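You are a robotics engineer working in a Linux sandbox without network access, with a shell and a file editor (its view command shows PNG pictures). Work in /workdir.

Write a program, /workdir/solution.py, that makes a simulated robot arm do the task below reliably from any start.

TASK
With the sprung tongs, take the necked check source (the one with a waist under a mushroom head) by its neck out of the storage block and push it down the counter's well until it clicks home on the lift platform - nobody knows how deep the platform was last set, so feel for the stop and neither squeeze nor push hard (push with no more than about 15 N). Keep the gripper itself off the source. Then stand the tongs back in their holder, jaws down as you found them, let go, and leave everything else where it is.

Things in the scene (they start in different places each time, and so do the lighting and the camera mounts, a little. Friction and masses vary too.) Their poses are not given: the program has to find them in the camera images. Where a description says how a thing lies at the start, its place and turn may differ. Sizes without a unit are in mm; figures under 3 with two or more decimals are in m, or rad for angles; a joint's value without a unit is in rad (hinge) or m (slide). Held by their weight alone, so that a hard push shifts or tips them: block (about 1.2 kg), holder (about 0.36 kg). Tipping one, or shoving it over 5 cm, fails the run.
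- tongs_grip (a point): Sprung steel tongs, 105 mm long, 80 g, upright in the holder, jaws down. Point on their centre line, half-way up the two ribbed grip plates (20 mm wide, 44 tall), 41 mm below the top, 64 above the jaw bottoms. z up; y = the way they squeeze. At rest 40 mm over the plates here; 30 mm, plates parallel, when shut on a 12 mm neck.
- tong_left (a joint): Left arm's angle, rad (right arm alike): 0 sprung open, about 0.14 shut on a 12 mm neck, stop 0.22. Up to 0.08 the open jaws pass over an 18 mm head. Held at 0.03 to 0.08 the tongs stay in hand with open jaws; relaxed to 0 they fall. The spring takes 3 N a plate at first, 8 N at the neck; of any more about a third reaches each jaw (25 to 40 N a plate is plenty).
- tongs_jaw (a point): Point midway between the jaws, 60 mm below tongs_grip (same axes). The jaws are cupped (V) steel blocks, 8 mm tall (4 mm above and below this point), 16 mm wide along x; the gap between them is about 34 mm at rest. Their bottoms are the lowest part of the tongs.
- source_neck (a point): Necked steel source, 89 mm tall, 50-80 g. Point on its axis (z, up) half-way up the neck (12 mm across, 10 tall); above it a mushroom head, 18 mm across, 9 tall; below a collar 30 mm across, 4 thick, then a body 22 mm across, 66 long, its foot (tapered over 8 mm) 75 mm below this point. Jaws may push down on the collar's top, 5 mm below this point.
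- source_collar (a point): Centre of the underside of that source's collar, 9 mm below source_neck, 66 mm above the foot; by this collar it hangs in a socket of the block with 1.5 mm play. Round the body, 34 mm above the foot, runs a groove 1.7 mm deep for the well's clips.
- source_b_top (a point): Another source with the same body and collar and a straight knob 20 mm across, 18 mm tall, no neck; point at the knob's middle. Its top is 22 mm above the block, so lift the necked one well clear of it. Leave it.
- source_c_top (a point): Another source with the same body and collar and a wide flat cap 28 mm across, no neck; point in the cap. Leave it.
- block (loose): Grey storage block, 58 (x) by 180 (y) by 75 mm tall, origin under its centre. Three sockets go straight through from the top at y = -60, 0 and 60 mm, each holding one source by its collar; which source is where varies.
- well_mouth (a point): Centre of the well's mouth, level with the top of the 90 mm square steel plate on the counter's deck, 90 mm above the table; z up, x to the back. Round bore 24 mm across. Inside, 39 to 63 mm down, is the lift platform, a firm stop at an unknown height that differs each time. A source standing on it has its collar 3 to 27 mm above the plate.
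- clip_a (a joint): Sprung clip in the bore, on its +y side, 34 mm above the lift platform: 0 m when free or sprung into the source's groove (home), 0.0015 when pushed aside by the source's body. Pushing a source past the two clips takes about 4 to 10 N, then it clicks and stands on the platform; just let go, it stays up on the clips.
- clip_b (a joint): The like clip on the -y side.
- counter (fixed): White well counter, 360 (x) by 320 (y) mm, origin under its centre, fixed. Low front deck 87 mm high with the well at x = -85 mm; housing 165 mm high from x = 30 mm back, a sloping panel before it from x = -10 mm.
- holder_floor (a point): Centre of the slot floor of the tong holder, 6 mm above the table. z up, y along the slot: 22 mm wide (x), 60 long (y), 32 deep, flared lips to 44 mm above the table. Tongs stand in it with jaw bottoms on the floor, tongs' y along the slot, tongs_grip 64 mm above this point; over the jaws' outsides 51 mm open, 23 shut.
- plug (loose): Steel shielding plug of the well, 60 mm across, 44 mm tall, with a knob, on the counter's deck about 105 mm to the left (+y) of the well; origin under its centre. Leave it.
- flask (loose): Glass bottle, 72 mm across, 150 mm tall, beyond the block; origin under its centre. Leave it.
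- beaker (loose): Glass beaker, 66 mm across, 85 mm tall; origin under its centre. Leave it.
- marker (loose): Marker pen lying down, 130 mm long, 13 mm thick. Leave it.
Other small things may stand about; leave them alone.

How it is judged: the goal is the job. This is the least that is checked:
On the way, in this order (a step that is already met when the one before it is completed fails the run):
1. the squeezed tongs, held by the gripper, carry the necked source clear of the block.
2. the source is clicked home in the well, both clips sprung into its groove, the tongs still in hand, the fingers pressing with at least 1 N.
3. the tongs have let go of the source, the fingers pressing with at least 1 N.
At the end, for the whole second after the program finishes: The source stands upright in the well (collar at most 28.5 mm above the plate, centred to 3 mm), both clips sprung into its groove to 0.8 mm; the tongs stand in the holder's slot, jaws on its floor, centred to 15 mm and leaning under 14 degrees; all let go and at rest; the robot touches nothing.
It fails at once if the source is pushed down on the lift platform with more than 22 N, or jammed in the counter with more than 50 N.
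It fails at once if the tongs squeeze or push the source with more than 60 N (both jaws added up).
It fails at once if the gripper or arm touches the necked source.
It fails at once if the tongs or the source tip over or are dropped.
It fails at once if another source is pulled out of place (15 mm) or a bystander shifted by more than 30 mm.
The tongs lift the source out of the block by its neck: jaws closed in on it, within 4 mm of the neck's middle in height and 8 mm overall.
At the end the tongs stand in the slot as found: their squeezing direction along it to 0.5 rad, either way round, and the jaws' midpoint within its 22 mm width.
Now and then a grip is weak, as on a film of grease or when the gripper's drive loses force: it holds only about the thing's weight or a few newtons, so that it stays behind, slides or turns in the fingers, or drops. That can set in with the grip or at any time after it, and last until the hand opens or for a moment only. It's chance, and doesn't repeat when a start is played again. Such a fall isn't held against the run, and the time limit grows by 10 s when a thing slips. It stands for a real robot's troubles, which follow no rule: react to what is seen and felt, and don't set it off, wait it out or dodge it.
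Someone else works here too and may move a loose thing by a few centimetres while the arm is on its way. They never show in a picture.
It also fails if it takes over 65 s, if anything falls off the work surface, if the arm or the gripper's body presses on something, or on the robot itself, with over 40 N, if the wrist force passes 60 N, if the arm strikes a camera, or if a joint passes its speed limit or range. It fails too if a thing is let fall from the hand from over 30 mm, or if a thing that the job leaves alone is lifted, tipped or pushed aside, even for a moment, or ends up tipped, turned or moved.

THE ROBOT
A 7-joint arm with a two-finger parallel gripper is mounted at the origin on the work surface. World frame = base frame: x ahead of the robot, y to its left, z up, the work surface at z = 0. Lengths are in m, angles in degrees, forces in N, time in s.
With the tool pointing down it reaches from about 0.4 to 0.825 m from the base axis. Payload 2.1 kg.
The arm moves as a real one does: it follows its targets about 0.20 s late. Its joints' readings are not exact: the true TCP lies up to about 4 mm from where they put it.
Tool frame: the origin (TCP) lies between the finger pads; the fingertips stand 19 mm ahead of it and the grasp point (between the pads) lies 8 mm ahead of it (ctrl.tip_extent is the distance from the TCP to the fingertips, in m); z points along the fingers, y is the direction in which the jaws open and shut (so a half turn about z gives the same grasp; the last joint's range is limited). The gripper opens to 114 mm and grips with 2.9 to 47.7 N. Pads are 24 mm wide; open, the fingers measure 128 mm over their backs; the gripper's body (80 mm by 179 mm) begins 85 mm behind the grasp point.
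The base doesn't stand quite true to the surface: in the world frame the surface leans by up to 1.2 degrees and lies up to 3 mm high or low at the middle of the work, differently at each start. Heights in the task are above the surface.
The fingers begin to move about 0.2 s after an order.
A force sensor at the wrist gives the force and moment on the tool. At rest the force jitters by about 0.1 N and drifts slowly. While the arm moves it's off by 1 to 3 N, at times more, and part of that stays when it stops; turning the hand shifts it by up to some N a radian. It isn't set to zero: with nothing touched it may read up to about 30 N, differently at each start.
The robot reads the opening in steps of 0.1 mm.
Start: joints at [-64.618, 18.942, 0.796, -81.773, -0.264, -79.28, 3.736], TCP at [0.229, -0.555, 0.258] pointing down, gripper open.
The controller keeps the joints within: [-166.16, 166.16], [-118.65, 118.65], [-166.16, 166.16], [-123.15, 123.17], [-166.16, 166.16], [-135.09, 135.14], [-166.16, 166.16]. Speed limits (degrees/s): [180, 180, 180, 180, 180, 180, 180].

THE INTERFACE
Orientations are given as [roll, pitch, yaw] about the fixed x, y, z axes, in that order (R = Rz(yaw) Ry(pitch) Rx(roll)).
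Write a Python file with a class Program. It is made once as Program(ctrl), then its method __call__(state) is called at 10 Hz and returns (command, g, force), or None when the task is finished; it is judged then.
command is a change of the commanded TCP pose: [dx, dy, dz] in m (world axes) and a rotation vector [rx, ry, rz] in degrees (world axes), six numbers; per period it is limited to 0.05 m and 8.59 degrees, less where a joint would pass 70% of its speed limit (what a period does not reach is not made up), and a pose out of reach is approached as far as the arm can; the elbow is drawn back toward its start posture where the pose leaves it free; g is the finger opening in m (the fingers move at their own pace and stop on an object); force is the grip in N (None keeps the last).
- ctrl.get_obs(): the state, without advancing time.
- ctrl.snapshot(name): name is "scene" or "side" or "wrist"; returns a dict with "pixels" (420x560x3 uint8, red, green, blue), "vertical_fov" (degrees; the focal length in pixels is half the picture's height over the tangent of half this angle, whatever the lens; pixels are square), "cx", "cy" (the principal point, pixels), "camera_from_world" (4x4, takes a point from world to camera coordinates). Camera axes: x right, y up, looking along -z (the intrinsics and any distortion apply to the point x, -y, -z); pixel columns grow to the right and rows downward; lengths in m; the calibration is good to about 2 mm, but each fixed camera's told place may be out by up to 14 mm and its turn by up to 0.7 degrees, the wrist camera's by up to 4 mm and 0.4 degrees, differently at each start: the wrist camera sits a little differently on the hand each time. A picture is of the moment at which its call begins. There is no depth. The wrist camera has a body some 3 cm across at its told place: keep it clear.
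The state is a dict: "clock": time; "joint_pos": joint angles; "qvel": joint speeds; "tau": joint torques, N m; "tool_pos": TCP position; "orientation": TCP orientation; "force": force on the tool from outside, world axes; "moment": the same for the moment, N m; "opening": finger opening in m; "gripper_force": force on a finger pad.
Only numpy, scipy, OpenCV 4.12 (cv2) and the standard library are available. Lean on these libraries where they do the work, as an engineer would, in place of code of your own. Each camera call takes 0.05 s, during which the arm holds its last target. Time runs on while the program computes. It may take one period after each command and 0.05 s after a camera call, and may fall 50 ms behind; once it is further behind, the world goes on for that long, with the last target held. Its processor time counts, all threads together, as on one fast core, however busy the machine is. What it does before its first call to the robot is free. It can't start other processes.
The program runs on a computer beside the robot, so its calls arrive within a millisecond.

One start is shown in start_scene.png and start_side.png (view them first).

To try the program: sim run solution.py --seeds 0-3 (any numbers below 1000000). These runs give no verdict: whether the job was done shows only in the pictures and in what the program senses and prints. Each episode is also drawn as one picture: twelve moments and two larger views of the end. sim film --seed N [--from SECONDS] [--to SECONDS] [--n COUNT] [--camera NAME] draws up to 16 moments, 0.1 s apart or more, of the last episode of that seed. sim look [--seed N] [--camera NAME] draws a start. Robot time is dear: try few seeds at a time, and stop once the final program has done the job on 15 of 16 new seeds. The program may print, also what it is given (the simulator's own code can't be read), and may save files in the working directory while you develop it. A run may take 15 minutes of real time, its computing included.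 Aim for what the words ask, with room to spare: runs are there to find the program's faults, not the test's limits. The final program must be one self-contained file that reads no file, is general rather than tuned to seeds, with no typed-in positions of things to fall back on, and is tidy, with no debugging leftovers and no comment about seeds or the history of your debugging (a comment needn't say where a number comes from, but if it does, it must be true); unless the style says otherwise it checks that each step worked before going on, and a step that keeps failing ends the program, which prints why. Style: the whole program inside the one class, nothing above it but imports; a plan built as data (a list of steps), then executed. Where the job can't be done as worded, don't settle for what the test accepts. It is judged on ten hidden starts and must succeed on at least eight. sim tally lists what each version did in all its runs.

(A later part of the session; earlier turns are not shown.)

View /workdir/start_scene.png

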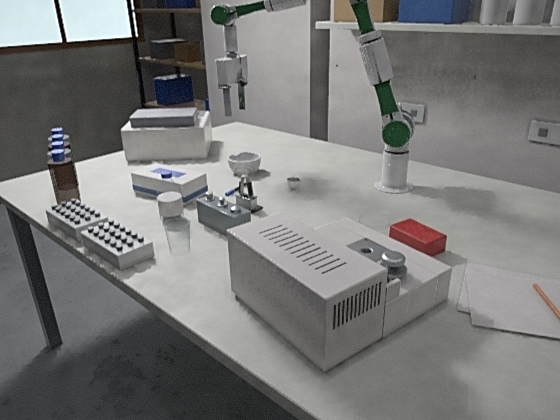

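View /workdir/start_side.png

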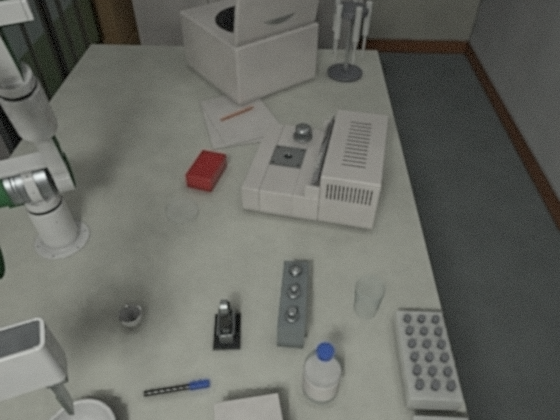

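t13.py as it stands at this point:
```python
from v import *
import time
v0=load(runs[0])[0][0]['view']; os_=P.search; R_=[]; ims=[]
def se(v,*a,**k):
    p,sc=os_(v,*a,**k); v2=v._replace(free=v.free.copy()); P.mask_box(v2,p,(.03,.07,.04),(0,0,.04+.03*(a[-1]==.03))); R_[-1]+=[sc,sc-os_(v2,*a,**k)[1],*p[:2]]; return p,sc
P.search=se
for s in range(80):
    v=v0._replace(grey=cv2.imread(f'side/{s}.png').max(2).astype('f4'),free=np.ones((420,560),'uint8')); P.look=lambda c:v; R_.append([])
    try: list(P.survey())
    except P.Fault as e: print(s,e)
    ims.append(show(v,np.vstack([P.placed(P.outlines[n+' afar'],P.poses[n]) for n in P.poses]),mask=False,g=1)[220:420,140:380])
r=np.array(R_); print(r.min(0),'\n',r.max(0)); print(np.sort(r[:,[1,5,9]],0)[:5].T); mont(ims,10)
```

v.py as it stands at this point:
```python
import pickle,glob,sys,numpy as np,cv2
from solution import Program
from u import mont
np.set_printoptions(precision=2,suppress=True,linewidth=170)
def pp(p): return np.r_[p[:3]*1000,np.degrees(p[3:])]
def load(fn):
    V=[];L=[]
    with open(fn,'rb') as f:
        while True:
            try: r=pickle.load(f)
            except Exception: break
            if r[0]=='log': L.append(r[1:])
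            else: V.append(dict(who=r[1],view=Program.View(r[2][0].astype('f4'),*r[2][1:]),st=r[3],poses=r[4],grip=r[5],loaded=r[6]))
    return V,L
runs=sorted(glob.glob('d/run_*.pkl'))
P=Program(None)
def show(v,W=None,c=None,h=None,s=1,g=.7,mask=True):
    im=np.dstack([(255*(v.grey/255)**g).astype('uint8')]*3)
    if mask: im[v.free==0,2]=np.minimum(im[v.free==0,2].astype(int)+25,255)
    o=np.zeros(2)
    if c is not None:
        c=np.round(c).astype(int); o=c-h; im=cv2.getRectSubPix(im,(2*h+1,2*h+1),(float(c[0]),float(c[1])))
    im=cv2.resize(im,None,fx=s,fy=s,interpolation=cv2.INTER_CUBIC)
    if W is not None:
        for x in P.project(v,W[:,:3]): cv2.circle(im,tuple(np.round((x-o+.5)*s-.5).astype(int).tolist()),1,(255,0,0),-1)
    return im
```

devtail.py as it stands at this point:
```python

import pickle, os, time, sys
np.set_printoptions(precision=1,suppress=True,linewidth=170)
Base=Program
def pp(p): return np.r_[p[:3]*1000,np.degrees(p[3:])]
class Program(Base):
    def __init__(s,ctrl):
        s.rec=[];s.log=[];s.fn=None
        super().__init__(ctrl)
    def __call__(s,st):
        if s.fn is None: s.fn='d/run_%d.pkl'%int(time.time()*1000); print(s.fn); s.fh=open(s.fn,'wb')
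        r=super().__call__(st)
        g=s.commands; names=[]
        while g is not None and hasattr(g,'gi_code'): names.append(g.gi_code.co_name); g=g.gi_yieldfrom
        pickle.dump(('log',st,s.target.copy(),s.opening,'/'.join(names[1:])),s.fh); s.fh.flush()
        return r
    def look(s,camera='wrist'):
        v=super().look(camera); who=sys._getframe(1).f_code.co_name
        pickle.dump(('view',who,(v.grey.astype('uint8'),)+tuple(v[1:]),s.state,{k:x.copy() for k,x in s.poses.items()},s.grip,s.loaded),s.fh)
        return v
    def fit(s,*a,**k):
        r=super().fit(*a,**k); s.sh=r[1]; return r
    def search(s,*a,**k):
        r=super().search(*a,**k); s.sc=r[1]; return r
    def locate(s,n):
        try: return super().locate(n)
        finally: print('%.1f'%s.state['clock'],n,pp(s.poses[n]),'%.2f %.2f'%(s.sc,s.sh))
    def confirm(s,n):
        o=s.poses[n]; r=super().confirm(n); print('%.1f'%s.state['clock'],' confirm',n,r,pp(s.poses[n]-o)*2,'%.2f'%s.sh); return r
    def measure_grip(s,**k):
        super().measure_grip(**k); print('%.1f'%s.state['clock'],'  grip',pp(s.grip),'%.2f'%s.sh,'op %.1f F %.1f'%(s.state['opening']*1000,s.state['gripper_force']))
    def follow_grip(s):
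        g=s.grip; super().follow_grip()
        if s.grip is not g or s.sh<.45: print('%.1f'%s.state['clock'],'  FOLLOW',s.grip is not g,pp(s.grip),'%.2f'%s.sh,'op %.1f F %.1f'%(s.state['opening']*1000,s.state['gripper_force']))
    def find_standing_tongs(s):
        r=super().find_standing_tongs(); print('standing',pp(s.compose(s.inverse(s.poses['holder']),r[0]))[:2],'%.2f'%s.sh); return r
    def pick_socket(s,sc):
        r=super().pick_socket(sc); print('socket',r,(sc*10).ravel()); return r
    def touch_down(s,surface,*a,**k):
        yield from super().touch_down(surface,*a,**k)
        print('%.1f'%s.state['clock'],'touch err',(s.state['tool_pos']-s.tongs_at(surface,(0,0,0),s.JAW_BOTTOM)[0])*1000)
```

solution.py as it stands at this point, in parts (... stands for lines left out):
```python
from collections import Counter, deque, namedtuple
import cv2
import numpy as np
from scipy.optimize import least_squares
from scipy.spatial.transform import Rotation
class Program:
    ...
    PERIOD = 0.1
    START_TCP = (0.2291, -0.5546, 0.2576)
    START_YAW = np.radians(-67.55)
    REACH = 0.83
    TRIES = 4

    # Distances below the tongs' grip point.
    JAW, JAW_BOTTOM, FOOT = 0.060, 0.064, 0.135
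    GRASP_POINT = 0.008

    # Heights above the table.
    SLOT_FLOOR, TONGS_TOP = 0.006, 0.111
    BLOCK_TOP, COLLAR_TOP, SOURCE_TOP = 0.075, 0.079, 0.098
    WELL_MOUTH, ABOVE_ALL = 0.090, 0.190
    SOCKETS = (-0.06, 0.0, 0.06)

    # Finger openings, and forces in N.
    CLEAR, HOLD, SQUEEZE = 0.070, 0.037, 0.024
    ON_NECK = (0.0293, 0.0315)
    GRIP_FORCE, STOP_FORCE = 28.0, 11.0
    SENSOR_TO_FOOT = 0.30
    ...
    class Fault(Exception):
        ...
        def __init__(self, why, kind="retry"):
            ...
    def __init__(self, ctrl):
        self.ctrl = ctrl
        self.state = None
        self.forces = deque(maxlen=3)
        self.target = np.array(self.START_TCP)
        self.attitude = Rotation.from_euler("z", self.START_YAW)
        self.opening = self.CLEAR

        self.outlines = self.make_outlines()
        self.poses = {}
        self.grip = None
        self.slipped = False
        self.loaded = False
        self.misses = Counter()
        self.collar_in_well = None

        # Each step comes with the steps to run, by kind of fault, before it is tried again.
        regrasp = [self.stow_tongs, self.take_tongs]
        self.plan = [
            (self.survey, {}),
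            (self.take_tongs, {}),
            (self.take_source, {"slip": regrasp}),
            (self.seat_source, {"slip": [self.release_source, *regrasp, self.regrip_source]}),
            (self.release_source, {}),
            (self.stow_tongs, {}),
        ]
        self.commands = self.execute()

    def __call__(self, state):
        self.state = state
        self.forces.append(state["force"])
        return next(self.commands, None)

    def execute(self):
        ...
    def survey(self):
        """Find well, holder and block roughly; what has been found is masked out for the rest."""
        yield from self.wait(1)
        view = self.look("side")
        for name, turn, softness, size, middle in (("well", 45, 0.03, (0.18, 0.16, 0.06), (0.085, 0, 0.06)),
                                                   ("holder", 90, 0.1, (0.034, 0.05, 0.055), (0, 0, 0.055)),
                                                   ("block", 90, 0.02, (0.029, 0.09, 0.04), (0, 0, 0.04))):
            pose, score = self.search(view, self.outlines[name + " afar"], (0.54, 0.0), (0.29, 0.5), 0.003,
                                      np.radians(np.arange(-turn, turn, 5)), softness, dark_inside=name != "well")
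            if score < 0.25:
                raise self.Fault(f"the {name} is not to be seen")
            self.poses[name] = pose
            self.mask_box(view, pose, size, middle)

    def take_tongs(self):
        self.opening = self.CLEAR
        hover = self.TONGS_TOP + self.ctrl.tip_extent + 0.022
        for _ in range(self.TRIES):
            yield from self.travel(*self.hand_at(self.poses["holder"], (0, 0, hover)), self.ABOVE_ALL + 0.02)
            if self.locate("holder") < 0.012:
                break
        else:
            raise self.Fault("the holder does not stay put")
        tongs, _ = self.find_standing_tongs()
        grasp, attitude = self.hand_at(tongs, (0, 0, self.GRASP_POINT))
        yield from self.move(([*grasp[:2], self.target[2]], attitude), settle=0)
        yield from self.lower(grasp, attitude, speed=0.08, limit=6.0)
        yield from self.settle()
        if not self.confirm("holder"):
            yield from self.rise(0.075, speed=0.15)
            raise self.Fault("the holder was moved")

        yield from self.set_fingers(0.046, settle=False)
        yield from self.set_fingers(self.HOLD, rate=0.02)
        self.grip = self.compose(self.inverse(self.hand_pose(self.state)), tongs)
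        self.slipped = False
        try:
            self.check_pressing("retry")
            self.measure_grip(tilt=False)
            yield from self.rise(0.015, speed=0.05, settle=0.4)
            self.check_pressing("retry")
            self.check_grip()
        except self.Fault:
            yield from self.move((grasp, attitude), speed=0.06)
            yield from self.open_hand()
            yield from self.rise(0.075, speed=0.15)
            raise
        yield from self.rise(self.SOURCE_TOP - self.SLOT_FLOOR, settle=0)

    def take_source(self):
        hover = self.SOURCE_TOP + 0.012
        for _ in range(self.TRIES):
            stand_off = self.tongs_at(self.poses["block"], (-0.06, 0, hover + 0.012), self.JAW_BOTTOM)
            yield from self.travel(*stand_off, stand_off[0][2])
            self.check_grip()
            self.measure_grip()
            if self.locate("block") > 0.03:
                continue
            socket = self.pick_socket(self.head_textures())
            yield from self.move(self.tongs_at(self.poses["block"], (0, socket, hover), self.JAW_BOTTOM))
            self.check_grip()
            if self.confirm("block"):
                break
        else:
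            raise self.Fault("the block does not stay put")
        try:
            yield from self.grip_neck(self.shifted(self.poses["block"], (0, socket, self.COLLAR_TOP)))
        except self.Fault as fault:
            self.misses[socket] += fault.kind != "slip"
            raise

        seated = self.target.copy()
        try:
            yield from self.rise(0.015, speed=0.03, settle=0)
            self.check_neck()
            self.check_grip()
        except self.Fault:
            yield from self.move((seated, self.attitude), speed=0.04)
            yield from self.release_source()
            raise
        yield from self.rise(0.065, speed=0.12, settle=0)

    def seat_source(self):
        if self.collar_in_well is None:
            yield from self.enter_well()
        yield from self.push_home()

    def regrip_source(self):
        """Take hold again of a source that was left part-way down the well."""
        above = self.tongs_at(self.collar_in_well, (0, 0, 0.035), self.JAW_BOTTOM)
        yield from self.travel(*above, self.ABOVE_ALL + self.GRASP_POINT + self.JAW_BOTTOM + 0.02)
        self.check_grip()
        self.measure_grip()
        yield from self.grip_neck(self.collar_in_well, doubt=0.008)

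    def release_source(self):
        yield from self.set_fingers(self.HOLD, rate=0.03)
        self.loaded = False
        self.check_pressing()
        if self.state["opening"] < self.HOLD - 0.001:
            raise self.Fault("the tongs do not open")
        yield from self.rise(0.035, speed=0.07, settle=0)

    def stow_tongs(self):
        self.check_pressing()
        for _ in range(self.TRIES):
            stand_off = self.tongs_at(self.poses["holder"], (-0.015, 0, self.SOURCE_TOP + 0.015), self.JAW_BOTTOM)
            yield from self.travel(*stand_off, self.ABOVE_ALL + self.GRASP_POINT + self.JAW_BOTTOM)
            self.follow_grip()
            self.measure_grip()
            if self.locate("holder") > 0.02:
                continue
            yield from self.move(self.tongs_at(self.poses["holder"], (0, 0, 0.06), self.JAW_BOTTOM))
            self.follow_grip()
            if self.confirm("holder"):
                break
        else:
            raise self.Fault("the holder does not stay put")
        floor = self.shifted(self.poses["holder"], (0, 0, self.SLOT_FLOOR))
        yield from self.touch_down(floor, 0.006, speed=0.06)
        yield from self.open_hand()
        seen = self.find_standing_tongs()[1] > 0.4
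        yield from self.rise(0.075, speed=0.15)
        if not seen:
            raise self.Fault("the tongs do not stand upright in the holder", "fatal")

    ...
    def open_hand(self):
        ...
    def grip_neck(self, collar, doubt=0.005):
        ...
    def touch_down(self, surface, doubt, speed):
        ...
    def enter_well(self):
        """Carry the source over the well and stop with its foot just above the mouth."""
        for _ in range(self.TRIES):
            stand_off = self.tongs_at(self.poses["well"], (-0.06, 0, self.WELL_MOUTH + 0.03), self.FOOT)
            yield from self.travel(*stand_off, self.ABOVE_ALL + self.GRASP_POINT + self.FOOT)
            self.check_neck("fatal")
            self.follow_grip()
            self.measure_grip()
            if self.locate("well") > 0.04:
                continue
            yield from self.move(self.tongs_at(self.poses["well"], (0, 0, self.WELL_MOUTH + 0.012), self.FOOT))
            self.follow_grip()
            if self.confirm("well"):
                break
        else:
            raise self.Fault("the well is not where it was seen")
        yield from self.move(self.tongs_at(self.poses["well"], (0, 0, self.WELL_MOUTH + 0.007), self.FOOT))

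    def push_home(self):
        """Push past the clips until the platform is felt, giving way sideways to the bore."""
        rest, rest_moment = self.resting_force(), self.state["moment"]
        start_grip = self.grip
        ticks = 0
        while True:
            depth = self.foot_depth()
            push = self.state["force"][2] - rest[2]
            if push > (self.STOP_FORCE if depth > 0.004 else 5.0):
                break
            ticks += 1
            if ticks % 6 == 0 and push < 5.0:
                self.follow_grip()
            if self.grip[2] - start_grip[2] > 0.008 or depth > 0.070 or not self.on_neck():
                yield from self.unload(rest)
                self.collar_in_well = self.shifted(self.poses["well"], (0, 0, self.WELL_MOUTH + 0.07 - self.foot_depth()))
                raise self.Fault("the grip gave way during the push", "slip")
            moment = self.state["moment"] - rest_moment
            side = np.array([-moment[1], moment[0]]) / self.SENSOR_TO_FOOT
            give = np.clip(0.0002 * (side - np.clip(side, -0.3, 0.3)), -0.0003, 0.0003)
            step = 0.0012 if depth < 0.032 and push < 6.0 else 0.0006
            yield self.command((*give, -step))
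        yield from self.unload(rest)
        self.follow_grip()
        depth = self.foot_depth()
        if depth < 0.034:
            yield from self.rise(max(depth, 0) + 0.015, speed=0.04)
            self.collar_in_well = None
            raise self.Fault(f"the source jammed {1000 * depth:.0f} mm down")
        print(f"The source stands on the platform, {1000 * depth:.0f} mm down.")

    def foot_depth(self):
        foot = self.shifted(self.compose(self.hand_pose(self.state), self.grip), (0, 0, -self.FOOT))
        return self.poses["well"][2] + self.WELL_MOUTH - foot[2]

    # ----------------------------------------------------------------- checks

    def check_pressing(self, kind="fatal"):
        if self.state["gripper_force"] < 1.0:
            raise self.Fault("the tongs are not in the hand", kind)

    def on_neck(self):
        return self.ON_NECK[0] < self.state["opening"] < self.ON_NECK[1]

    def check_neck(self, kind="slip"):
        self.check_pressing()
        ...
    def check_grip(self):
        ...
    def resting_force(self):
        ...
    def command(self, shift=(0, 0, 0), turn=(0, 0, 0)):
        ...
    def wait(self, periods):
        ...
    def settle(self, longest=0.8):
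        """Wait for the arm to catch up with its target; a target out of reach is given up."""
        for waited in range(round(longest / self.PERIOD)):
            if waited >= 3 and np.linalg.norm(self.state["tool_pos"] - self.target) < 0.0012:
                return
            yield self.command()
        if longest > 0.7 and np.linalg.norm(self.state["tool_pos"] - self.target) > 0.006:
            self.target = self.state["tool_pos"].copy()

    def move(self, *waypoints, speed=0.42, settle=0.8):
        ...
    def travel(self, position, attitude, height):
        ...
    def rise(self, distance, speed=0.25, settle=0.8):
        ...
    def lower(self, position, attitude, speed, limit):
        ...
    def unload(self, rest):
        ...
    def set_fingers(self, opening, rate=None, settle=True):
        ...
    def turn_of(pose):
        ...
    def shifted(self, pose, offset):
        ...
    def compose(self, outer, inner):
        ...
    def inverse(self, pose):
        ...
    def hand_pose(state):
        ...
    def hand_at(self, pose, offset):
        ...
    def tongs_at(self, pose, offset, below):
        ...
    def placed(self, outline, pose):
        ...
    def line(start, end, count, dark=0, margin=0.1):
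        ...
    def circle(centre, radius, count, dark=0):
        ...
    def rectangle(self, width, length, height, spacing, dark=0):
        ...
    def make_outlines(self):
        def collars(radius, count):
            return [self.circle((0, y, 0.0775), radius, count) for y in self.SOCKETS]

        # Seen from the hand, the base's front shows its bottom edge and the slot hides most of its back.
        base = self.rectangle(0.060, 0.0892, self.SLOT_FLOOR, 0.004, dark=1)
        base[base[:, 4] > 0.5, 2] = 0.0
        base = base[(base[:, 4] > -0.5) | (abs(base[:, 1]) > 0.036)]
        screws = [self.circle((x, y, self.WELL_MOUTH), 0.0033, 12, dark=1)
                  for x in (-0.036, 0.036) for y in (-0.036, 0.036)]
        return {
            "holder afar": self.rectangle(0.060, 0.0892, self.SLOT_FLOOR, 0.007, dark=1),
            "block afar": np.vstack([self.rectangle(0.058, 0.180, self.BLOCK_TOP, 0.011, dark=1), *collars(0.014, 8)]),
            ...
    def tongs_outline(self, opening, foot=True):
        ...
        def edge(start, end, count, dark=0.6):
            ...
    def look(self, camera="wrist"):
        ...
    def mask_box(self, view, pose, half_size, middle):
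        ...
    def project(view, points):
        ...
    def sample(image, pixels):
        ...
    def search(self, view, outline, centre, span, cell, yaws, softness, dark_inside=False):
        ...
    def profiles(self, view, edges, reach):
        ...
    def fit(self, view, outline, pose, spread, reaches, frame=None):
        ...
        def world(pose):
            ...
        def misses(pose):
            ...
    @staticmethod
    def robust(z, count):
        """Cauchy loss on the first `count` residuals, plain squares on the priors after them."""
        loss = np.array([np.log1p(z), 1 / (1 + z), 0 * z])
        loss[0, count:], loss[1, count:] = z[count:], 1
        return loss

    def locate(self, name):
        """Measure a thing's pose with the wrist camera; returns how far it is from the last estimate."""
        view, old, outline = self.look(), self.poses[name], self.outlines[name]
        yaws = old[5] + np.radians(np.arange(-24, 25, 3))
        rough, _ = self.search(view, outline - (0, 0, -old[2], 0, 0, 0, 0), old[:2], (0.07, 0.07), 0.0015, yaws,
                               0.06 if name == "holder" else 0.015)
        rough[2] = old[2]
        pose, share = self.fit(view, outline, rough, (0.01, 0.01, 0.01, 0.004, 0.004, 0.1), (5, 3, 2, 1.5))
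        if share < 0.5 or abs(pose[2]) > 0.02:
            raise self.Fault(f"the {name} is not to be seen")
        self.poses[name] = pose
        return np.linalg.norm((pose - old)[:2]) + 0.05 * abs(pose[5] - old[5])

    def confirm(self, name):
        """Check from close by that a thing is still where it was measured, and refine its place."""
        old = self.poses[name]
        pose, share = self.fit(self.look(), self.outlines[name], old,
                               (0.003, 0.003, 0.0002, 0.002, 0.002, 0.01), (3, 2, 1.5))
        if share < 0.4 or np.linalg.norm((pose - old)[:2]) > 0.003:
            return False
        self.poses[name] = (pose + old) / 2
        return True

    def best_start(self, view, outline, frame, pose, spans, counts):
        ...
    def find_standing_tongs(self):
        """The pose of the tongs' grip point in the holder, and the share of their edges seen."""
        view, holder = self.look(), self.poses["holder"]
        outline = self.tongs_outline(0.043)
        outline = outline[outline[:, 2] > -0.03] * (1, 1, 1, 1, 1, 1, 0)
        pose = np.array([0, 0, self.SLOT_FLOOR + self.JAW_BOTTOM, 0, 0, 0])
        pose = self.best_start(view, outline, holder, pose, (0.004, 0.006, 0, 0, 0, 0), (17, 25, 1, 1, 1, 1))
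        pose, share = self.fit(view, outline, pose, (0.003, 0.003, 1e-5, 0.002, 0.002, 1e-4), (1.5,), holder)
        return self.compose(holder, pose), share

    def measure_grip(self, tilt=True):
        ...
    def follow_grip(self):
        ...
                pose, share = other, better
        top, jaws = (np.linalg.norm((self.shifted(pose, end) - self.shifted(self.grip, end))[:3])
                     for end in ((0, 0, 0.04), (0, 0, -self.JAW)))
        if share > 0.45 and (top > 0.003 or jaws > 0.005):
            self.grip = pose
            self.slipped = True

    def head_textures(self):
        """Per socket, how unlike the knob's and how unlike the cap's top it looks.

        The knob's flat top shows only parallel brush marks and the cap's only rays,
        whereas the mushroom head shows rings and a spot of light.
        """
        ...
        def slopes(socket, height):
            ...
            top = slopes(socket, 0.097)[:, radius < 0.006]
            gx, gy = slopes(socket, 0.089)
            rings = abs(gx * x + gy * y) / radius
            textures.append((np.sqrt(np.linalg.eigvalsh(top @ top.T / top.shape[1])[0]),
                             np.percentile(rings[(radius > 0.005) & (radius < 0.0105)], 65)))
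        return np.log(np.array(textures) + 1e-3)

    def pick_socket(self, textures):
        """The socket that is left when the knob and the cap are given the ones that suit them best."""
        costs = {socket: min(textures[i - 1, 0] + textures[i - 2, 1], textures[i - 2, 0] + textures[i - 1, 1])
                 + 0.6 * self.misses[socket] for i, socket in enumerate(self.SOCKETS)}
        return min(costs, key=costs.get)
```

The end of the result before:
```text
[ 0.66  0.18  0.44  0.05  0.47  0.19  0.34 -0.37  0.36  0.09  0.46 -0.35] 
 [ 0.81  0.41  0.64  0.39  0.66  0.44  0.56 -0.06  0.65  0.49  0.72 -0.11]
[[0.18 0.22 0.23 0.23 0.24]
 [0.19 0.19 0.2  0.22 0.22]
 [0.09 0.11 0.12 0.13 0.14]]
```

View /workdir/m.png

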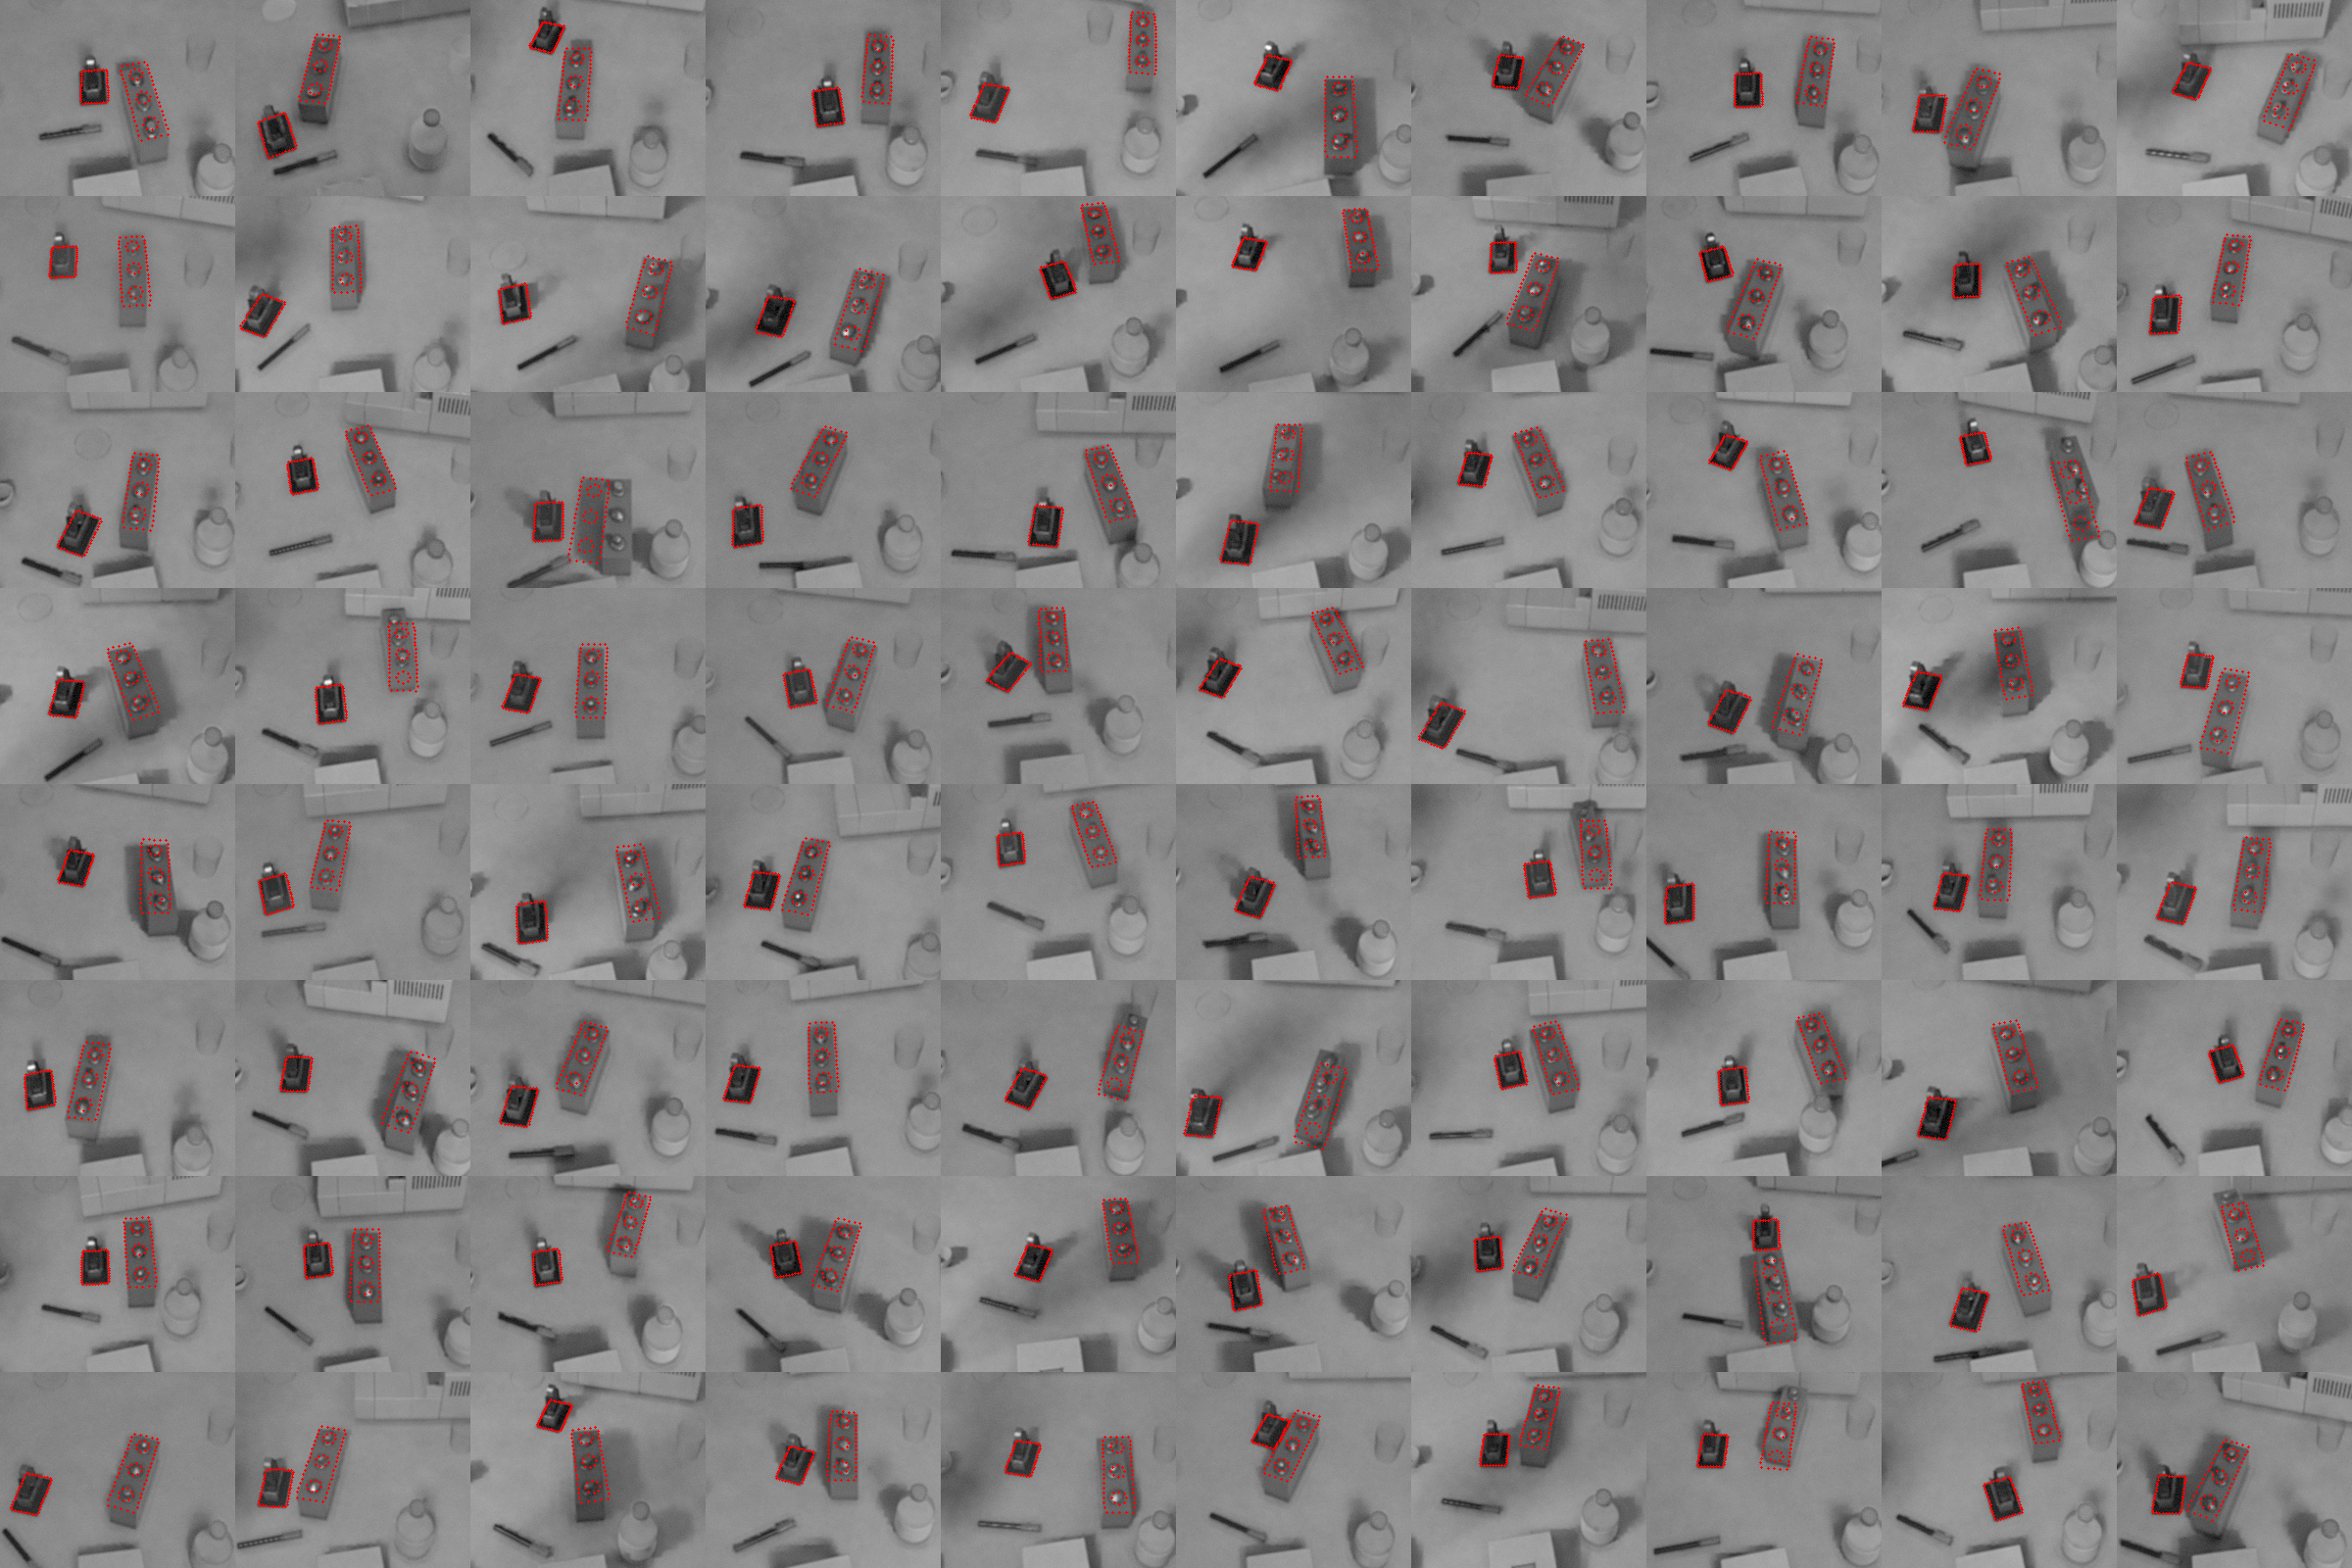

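```bash
cd /workdir; python3 - <<'E'
s=open('solution.py').read()
def rep(a,b):
    global s
    assert s.count(a)==1,(a,s.count(a)); s=s.replace(a,b)
def between(a,b,new):
    global s
    i=s.index(a); j=s.index(b,i); s=s[:i]+new+s[j:]
rep("(0.18, 0.16, 0.06), (0.085, 0, 0.06)","(0.18, 0.16, 0.04), (0.085, 0, 0.125)")
rep("self.BLOCK_TOP, 0.011, dark=1), *collars(0.014, 8)","self.BLOCK_TOP, 0.011), *collars(0.013, 12)")
between('        # Each step comes','        self.commands =','''        # Each step comes with the steps to run, by kind of fault, before it is tried again.
        regrasp = [self.stand_tongs, self.grasp_tongs]
        self.plan = [
            (self.survey, {}),
            (self.reach_tongs, {}),
            (self.grasp_tongs, {"moved": [self.withdraw, self.reach_tongs]}),
            (self.take_source, {"slip": regrasp}),
            (self.seat_source, {"slip": [self.release_source, *regrasp, self.regrip_source]}),
            (self.release_source, {}),
            (self.stand_tongs, {}),
            (self.withdraw, {}),
        ]
''')
between('    def take_tongs','    def seat_source','''    def reach_tongs(self):
        """Bring the open fingers down on either side of the grip plates."""
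        hover = self.TONGS_TOP + self.ctrl.tip_extent + 0.022
        for _ in range(self.TRIES):
            yield from self.travel(*self.hand_at(self.poses["holder"], (0, 0, hover)), self.ABOVE_ALL + 0.02)
            if self.locate("holder", 0.016):
                break
        else:
            raise self.Fault("the holder does not stay put")
        grasp, attitude = self.hand_at(self.poses["holder"], (0, 0, self.GRIP_HEIGHT + self.GRASP_POINT))
        yield from self.move(([*grasp[:2], self.target[2]], attitude), settle=0)
        yield from self.lower(grasp, attitude, speed=0.08, limit=6.0)

    def grasp_tongs(self):
        """Close on the plates far enough to hold the tongs with open jaws, and lift them out."""
        yield from self.move(self.hand_at(self.poses["holder"], (0, 0, self.GRIP_HEIGHT + self.GRASP_POINT)), settle=0.4)
        if not self.confirm("holder"):
            raise self.Fault("the holder was moved", "moved")
        tongs, _ = self.find_standing_tongs()
        grasp = self.hand_at(tongs, (0, 0, self.GRASP_POINT))
        self.opening = 0.050
        yield from self.move(grasp, settle=0.2)
        yield from self.set_fingers(self.HOLD, rate=0.025)
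        self.grip = self.compose(self.inverse(self.hand_pose(self.state)), tongs)
        self.slipped = False
        try:
            self.check_pressing()
            self.measure_grip(tilt=False)
            yield from self.rise(0.015, speed=0.05, settle=0.3)
            self.check_grip()
        except self.Fault as fault:
            yield from self.move(grasp, speed=0.06)
            yield from self.open_hand()
            raise self.Fault(str(fault))
        yield from self.rise(self.SOURCE_TOP - self.SLOT_FLOOR, settle=0)

    def take_source(self):
        """Pick out the necked source, shut the jaws on its neck and draw it from its socket."""
        hover = self.SOURCE_TOP + 0.012
        for _ in range(self.TRIES):
            stand_off = self.tongs_at(self.poses["block"], (-0.06, 0, hover + 0.012), self.JAW_BOTTOM)
            yield from self.travel(*stand_off, stand_off[0][2])
            self.check_grip()
            self.measure_grip()
            if not self.locate("block", 0.03):
                continue
            socket = self.pick_socket(self.head_textures())
            yield from self.move(self.tongs_at(self.poses["block"], (0, socket, hover), self.JAW_BOTTOM))
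            self.check_grip()
            if self.confirm("block"):
                break
        else:
            raise self.Fault("the block does not stay put")
        collar = self.shifted(self.poses["block"], (0, socket, self.COLLAR_TOP))
        try:
            yield from self.grip_neck(collar)
        except self.Fault as fault:
            self.misses[socket] += fault.kind != "slip"
            raise

        try:
            for distance, speed in ((0.015, 0.03), (0.045, 0.12)):
                yield from self.rise(distance, speed, settle=0)
                self.check_neck()
                self.check_grip()
        except self.Fault as fault:
            if fault.kind == "slip":
                if self.on_neck():
                    height = self.tongs_at(collar, (0, 0, 0.002), self.JAW_BOTTOM)[0][2]
                    yield from self.lower(np.r_[self.target[:2], height], self.attitude, speed=0.05, limit=6.0)
                yield from self.release_source()
            raise
        yield from self.rise(0.03, speed=0.15, settle=0)

''')
rep('''    def seat_source(self):
''','''    def seat_source(self):
        """Take the source to the well, unless it is in it already, and push it home."""
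''')
rep('''    def release_source(self):
''','''    def release_source(self):
        """Open the jaws, keeping hold of the tongs, and lift them over the source's head."""
''')
rep('''    def stow_tongs(self):
''','''    def stand_tongs(self):
        """Stand the tongs on the floor of the holder's slot and let go of them."""
''')
rep("(-0.015, 0, self.SOURCE_TOP + 0.015)","(-0.01, 0, self.SOURCE_TOP + 0.015)")
rep('if self.locate("holder") > 0.02:','if not self.locate("holder", 0.02):')
rep('if self.locate("well") > 0.04:','if not self.locate("well", 0.04):')
rep('''        seen = self.find_standing_tongs()[1] > 0.4
        yield from self.rise(0.075, speed=0.15)
        if not seen:
            raise self.Fault("the tongs do not stand upright in the holder", "fatal")
''','''        if self.find_standing_tongs()[1] < 0.35:
            yield from self.withdraw()
            raise self.Fault("the tongs do not stand upright in the holder", "fatal")

    def withdraw(self):
        yield from self.rise(0.075, speed=0.15)
''')
rep("floor, 0.006, speed","floor, 0.005, speed")
rep("SLOT_FLOOR, TONGS_TOP = 0.006, 0.111","SLOT_FLOOR, GRIP_HEIGHT, TONGS_TOP = 0.006, 0.070, 0.111")
rep("[0, 0, self.SLOT_FLOOR + self.JAW_BOTTOM, 0, 0, 0]","[0, 0, self.GRIP_HEIGHT, 0, 0, 0]")
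rep("(0.004, 0.006, 0, 0, 0, 0), (17, 25, 1, 1, 1, 1)","(0.005, 0.007, 0, 0, 0, 0), (21, 29, 1, 1, 1, 1)")
between('    def push_home','    def foot_depth','''    def push_home(self):
        """Push past the clips until the platform is felt, giving way sideways to the bore.

        The clips drag on the body until they spring into the groove, just above the platform;
        the push falling away at that moment is the click.
        """
        rest, rest_moment = self.resting_force(), self.state["moment"]
        start_grip = self.grip
        pushes, clicked, gave_way = [], False, False
        while True:
            depth = self.foot_depth()
            push = self.state["force"][2] - rest[2]
            pushes.append(push)
            if depth > 0.03 and len(pushes) > 16:
                clicked |= np.mean(pushes[-3:]) < np.median(pushes[-16:-5]) - 0.9
            if push > (self.STOP_FORCE if depth > 0.004 else 5.0):
                break
            if len(pushes) % 6 == 0:
                self.follow_grip()
            gave_way = self.grip[2] - start_grip[2] > 0.006 or depth > 0.070 or not self.on_neck()
            if gave_way:
                break
            moment = self.state["moment"] - rest_moment
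            side = np.array([-moment[1], moment[0]]) / self.SENSOR_TO_FOOT
            give = np.clip(0.0002 * (side - np.clip(side, -0.3, 0.3)), -0.0003, 0.0003)
            step = 0.0012 if depth < 0.032 and push < 6.0 else 0.0006
            yield self.command((*give, -step))
        yield from self.unload(rest)
        self.follow_grip()
        depth = self.foot_depth()
        if gave_way and not (clicked and push > 1.0):
            self.collar_in_well = self.shifted(self.poses["well"], (0, 0, self.WELL_MOUTH + 0.070 - depth))
            raise self.Fault("the grip gave way during the push", "slip")
        if depth < 0.034:
            yield from self.rise(max(depth, 0) + 0.015, speed=0.04)
            self.collar_in_well = None
            raise self.Fault(f"the source jammed {1000 * depth:.0f} mm down")
        print(f"The source stands on the platform, {1000 * depth:.0f} mm down;",
              "the click was felt." if clicked else "no click was felt.")

''')
rep('''    def check_pressing(self, kind="fatal"):
        if self.state["gripper_force"] < 1.0:
            raise self.Fault("the tongs are not in the hand", kind)''','''    def check_pressing(self):
        if self.state["gripper_force"] < 1.0:
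            raise self.Fault("the tongs are not in the hand", "fatal")''')
rep("self.target) > 0.006:","self.target) > 0.004:")
between('    def locate','    def confirm','''    def locate(self, name, within):
        """Measure a thing's pose with the wrist camera; true if it lay near enough to trust the view."""
        view, old, outline = self.look(), self.poses[name], self.outlines[name]
        span = 0.11 if name == "block" else 0.07
        rough, score = self.search(view, outline + (0, 0, old[2], 0, 0, 0, 0), old[:2], (span, span), 0.0015,
                                   old[5] + np.radians(np.arange(-30, 31, 3)), 0.06 if name == "holder" else 0.015)
        rough[2] = old[2]
        near = np.linalg.norm((rough - old)[:2]) + 0.05 * abs(rough[5] - old[5]) < within
        pose, share = self.fit(view, outline, rough, (0.01, 0.01, 0.01, 0.004, 0.004, 0.1), (5, 3, 2, 1.5))
        measured = share > 0.4 and abs(pose[2]) < 0.02
        if score < 0.35 or (near and not measured):
            raise self.Fault(f"the {name} is not to be seen")
        self.poses[name] = pose if measured else rough
        return near

''')
open('solution.py','w').write(s)
t=open('devtail.py').read()
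t=t.replace('''    def locate(s,n):
        try: return super().locate(n)
        finally: print('%.1f'%s.state['clock'],n,pp(s.poses[n]),''','''    def locate(s,n,w):
        o=s.poses[n]
        try: return super().locate(n,w)
        finally: print('%.1f'%s.state['clock'],n,pp(s.poses[n]),'moved',pp(s.poses[n]-o)[[0,1,5]],''')
open('devtail.py','w').write(t)
E
python3 t13.py; python3 - <<'E'
import os; os.chdir('/workdir')
import sys; sys.path.insert(0,'.')
from v import *
import time
# wrist search with deliberately wrong starting guesses, and the click detector on logged pushes
for f in runs:
  V,L=load(f); o=[]
  i=[i for i,x in enumerate(V) if x['who'] in('pick_socket','head_textures')]
  x=V[i[0]]; b=x['poses']['block']
  for v in (x['view'],V[i[0]+1]['view']):
   for d in ((0,.06),(-.06,-.05)):
    P.look=lambda:v; P.poses={'block':b+[*d,0,0,0,.2]}; t=time.time()
    try: P.locate('block',.03); o.append(round(float(np.linalg.norm((P.poses['block']-b)[:2])*1000),1))
    except P.Fault: o.append('lost')
  F=np.array([l[0]['force'][2] for l in L if l[3].endswith('push_home')])
  d=np.array([np.mean(F[k-3:k])-np.median(F[k-16:k-5]) for k in range(30,len(F))])
  print(o,round(time.time()-t,2),d.min().round(2) if len(d) else '', d[:-18].min().round(2) if len(d)>18 else '')
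E
```

View /workdir/m.png

```text
[ 0.66  0.18  0.44  0.05  0.47  0.19  0.34 -0.37  0.45  0.17  0.46 -0.34] 
 [ 0.81  0.41  0.64  0.39  0.66  0.41  0.56 -0.06  0.65  0.44  0.72 -0.11]
[[0.18 0.22 0.23 0.23 0.24]
 [0.19 0.19 0.2  0.22 0.22]
 [0.17 0.18 0.18 0.18 0.21]]
[0.1, 0.1, 8.1, 7.9] 0.07  
[0.1, 0.1, 0.8, 0.8] 0.07  
[0.1, 0.1, 0.9, 0.9] 0.07 -1.61 -0.16
[0.2, 0.2, 1.9, 1.9] 0.06 -1.73 -0.28
[0.1, 0.1, 0.3, 0.3] 0.06  
[0.1, 0.1, 0.5, 0.4] 0.06 -1.75 -0.08
[0.0, 0.0, 1.2, 1.2] 0.06 -1.64 -0.39
[0.1, 0.1, 0.7, 0.8] 0.07 -1.38 -0.69
[0.2, 0.2, 0.3, 0.3] 0.07 -1.65 -0.2
[0.1, 0.1, 0.9, 0.9] 0.07 -1.55 -0.3
[0.1, 0.2, 1.3, 1.3] 0.06 -1.44 -0.18
[0.0, 0.0, 1.7, 1.7] 0.06 -1.74 -0.26
```

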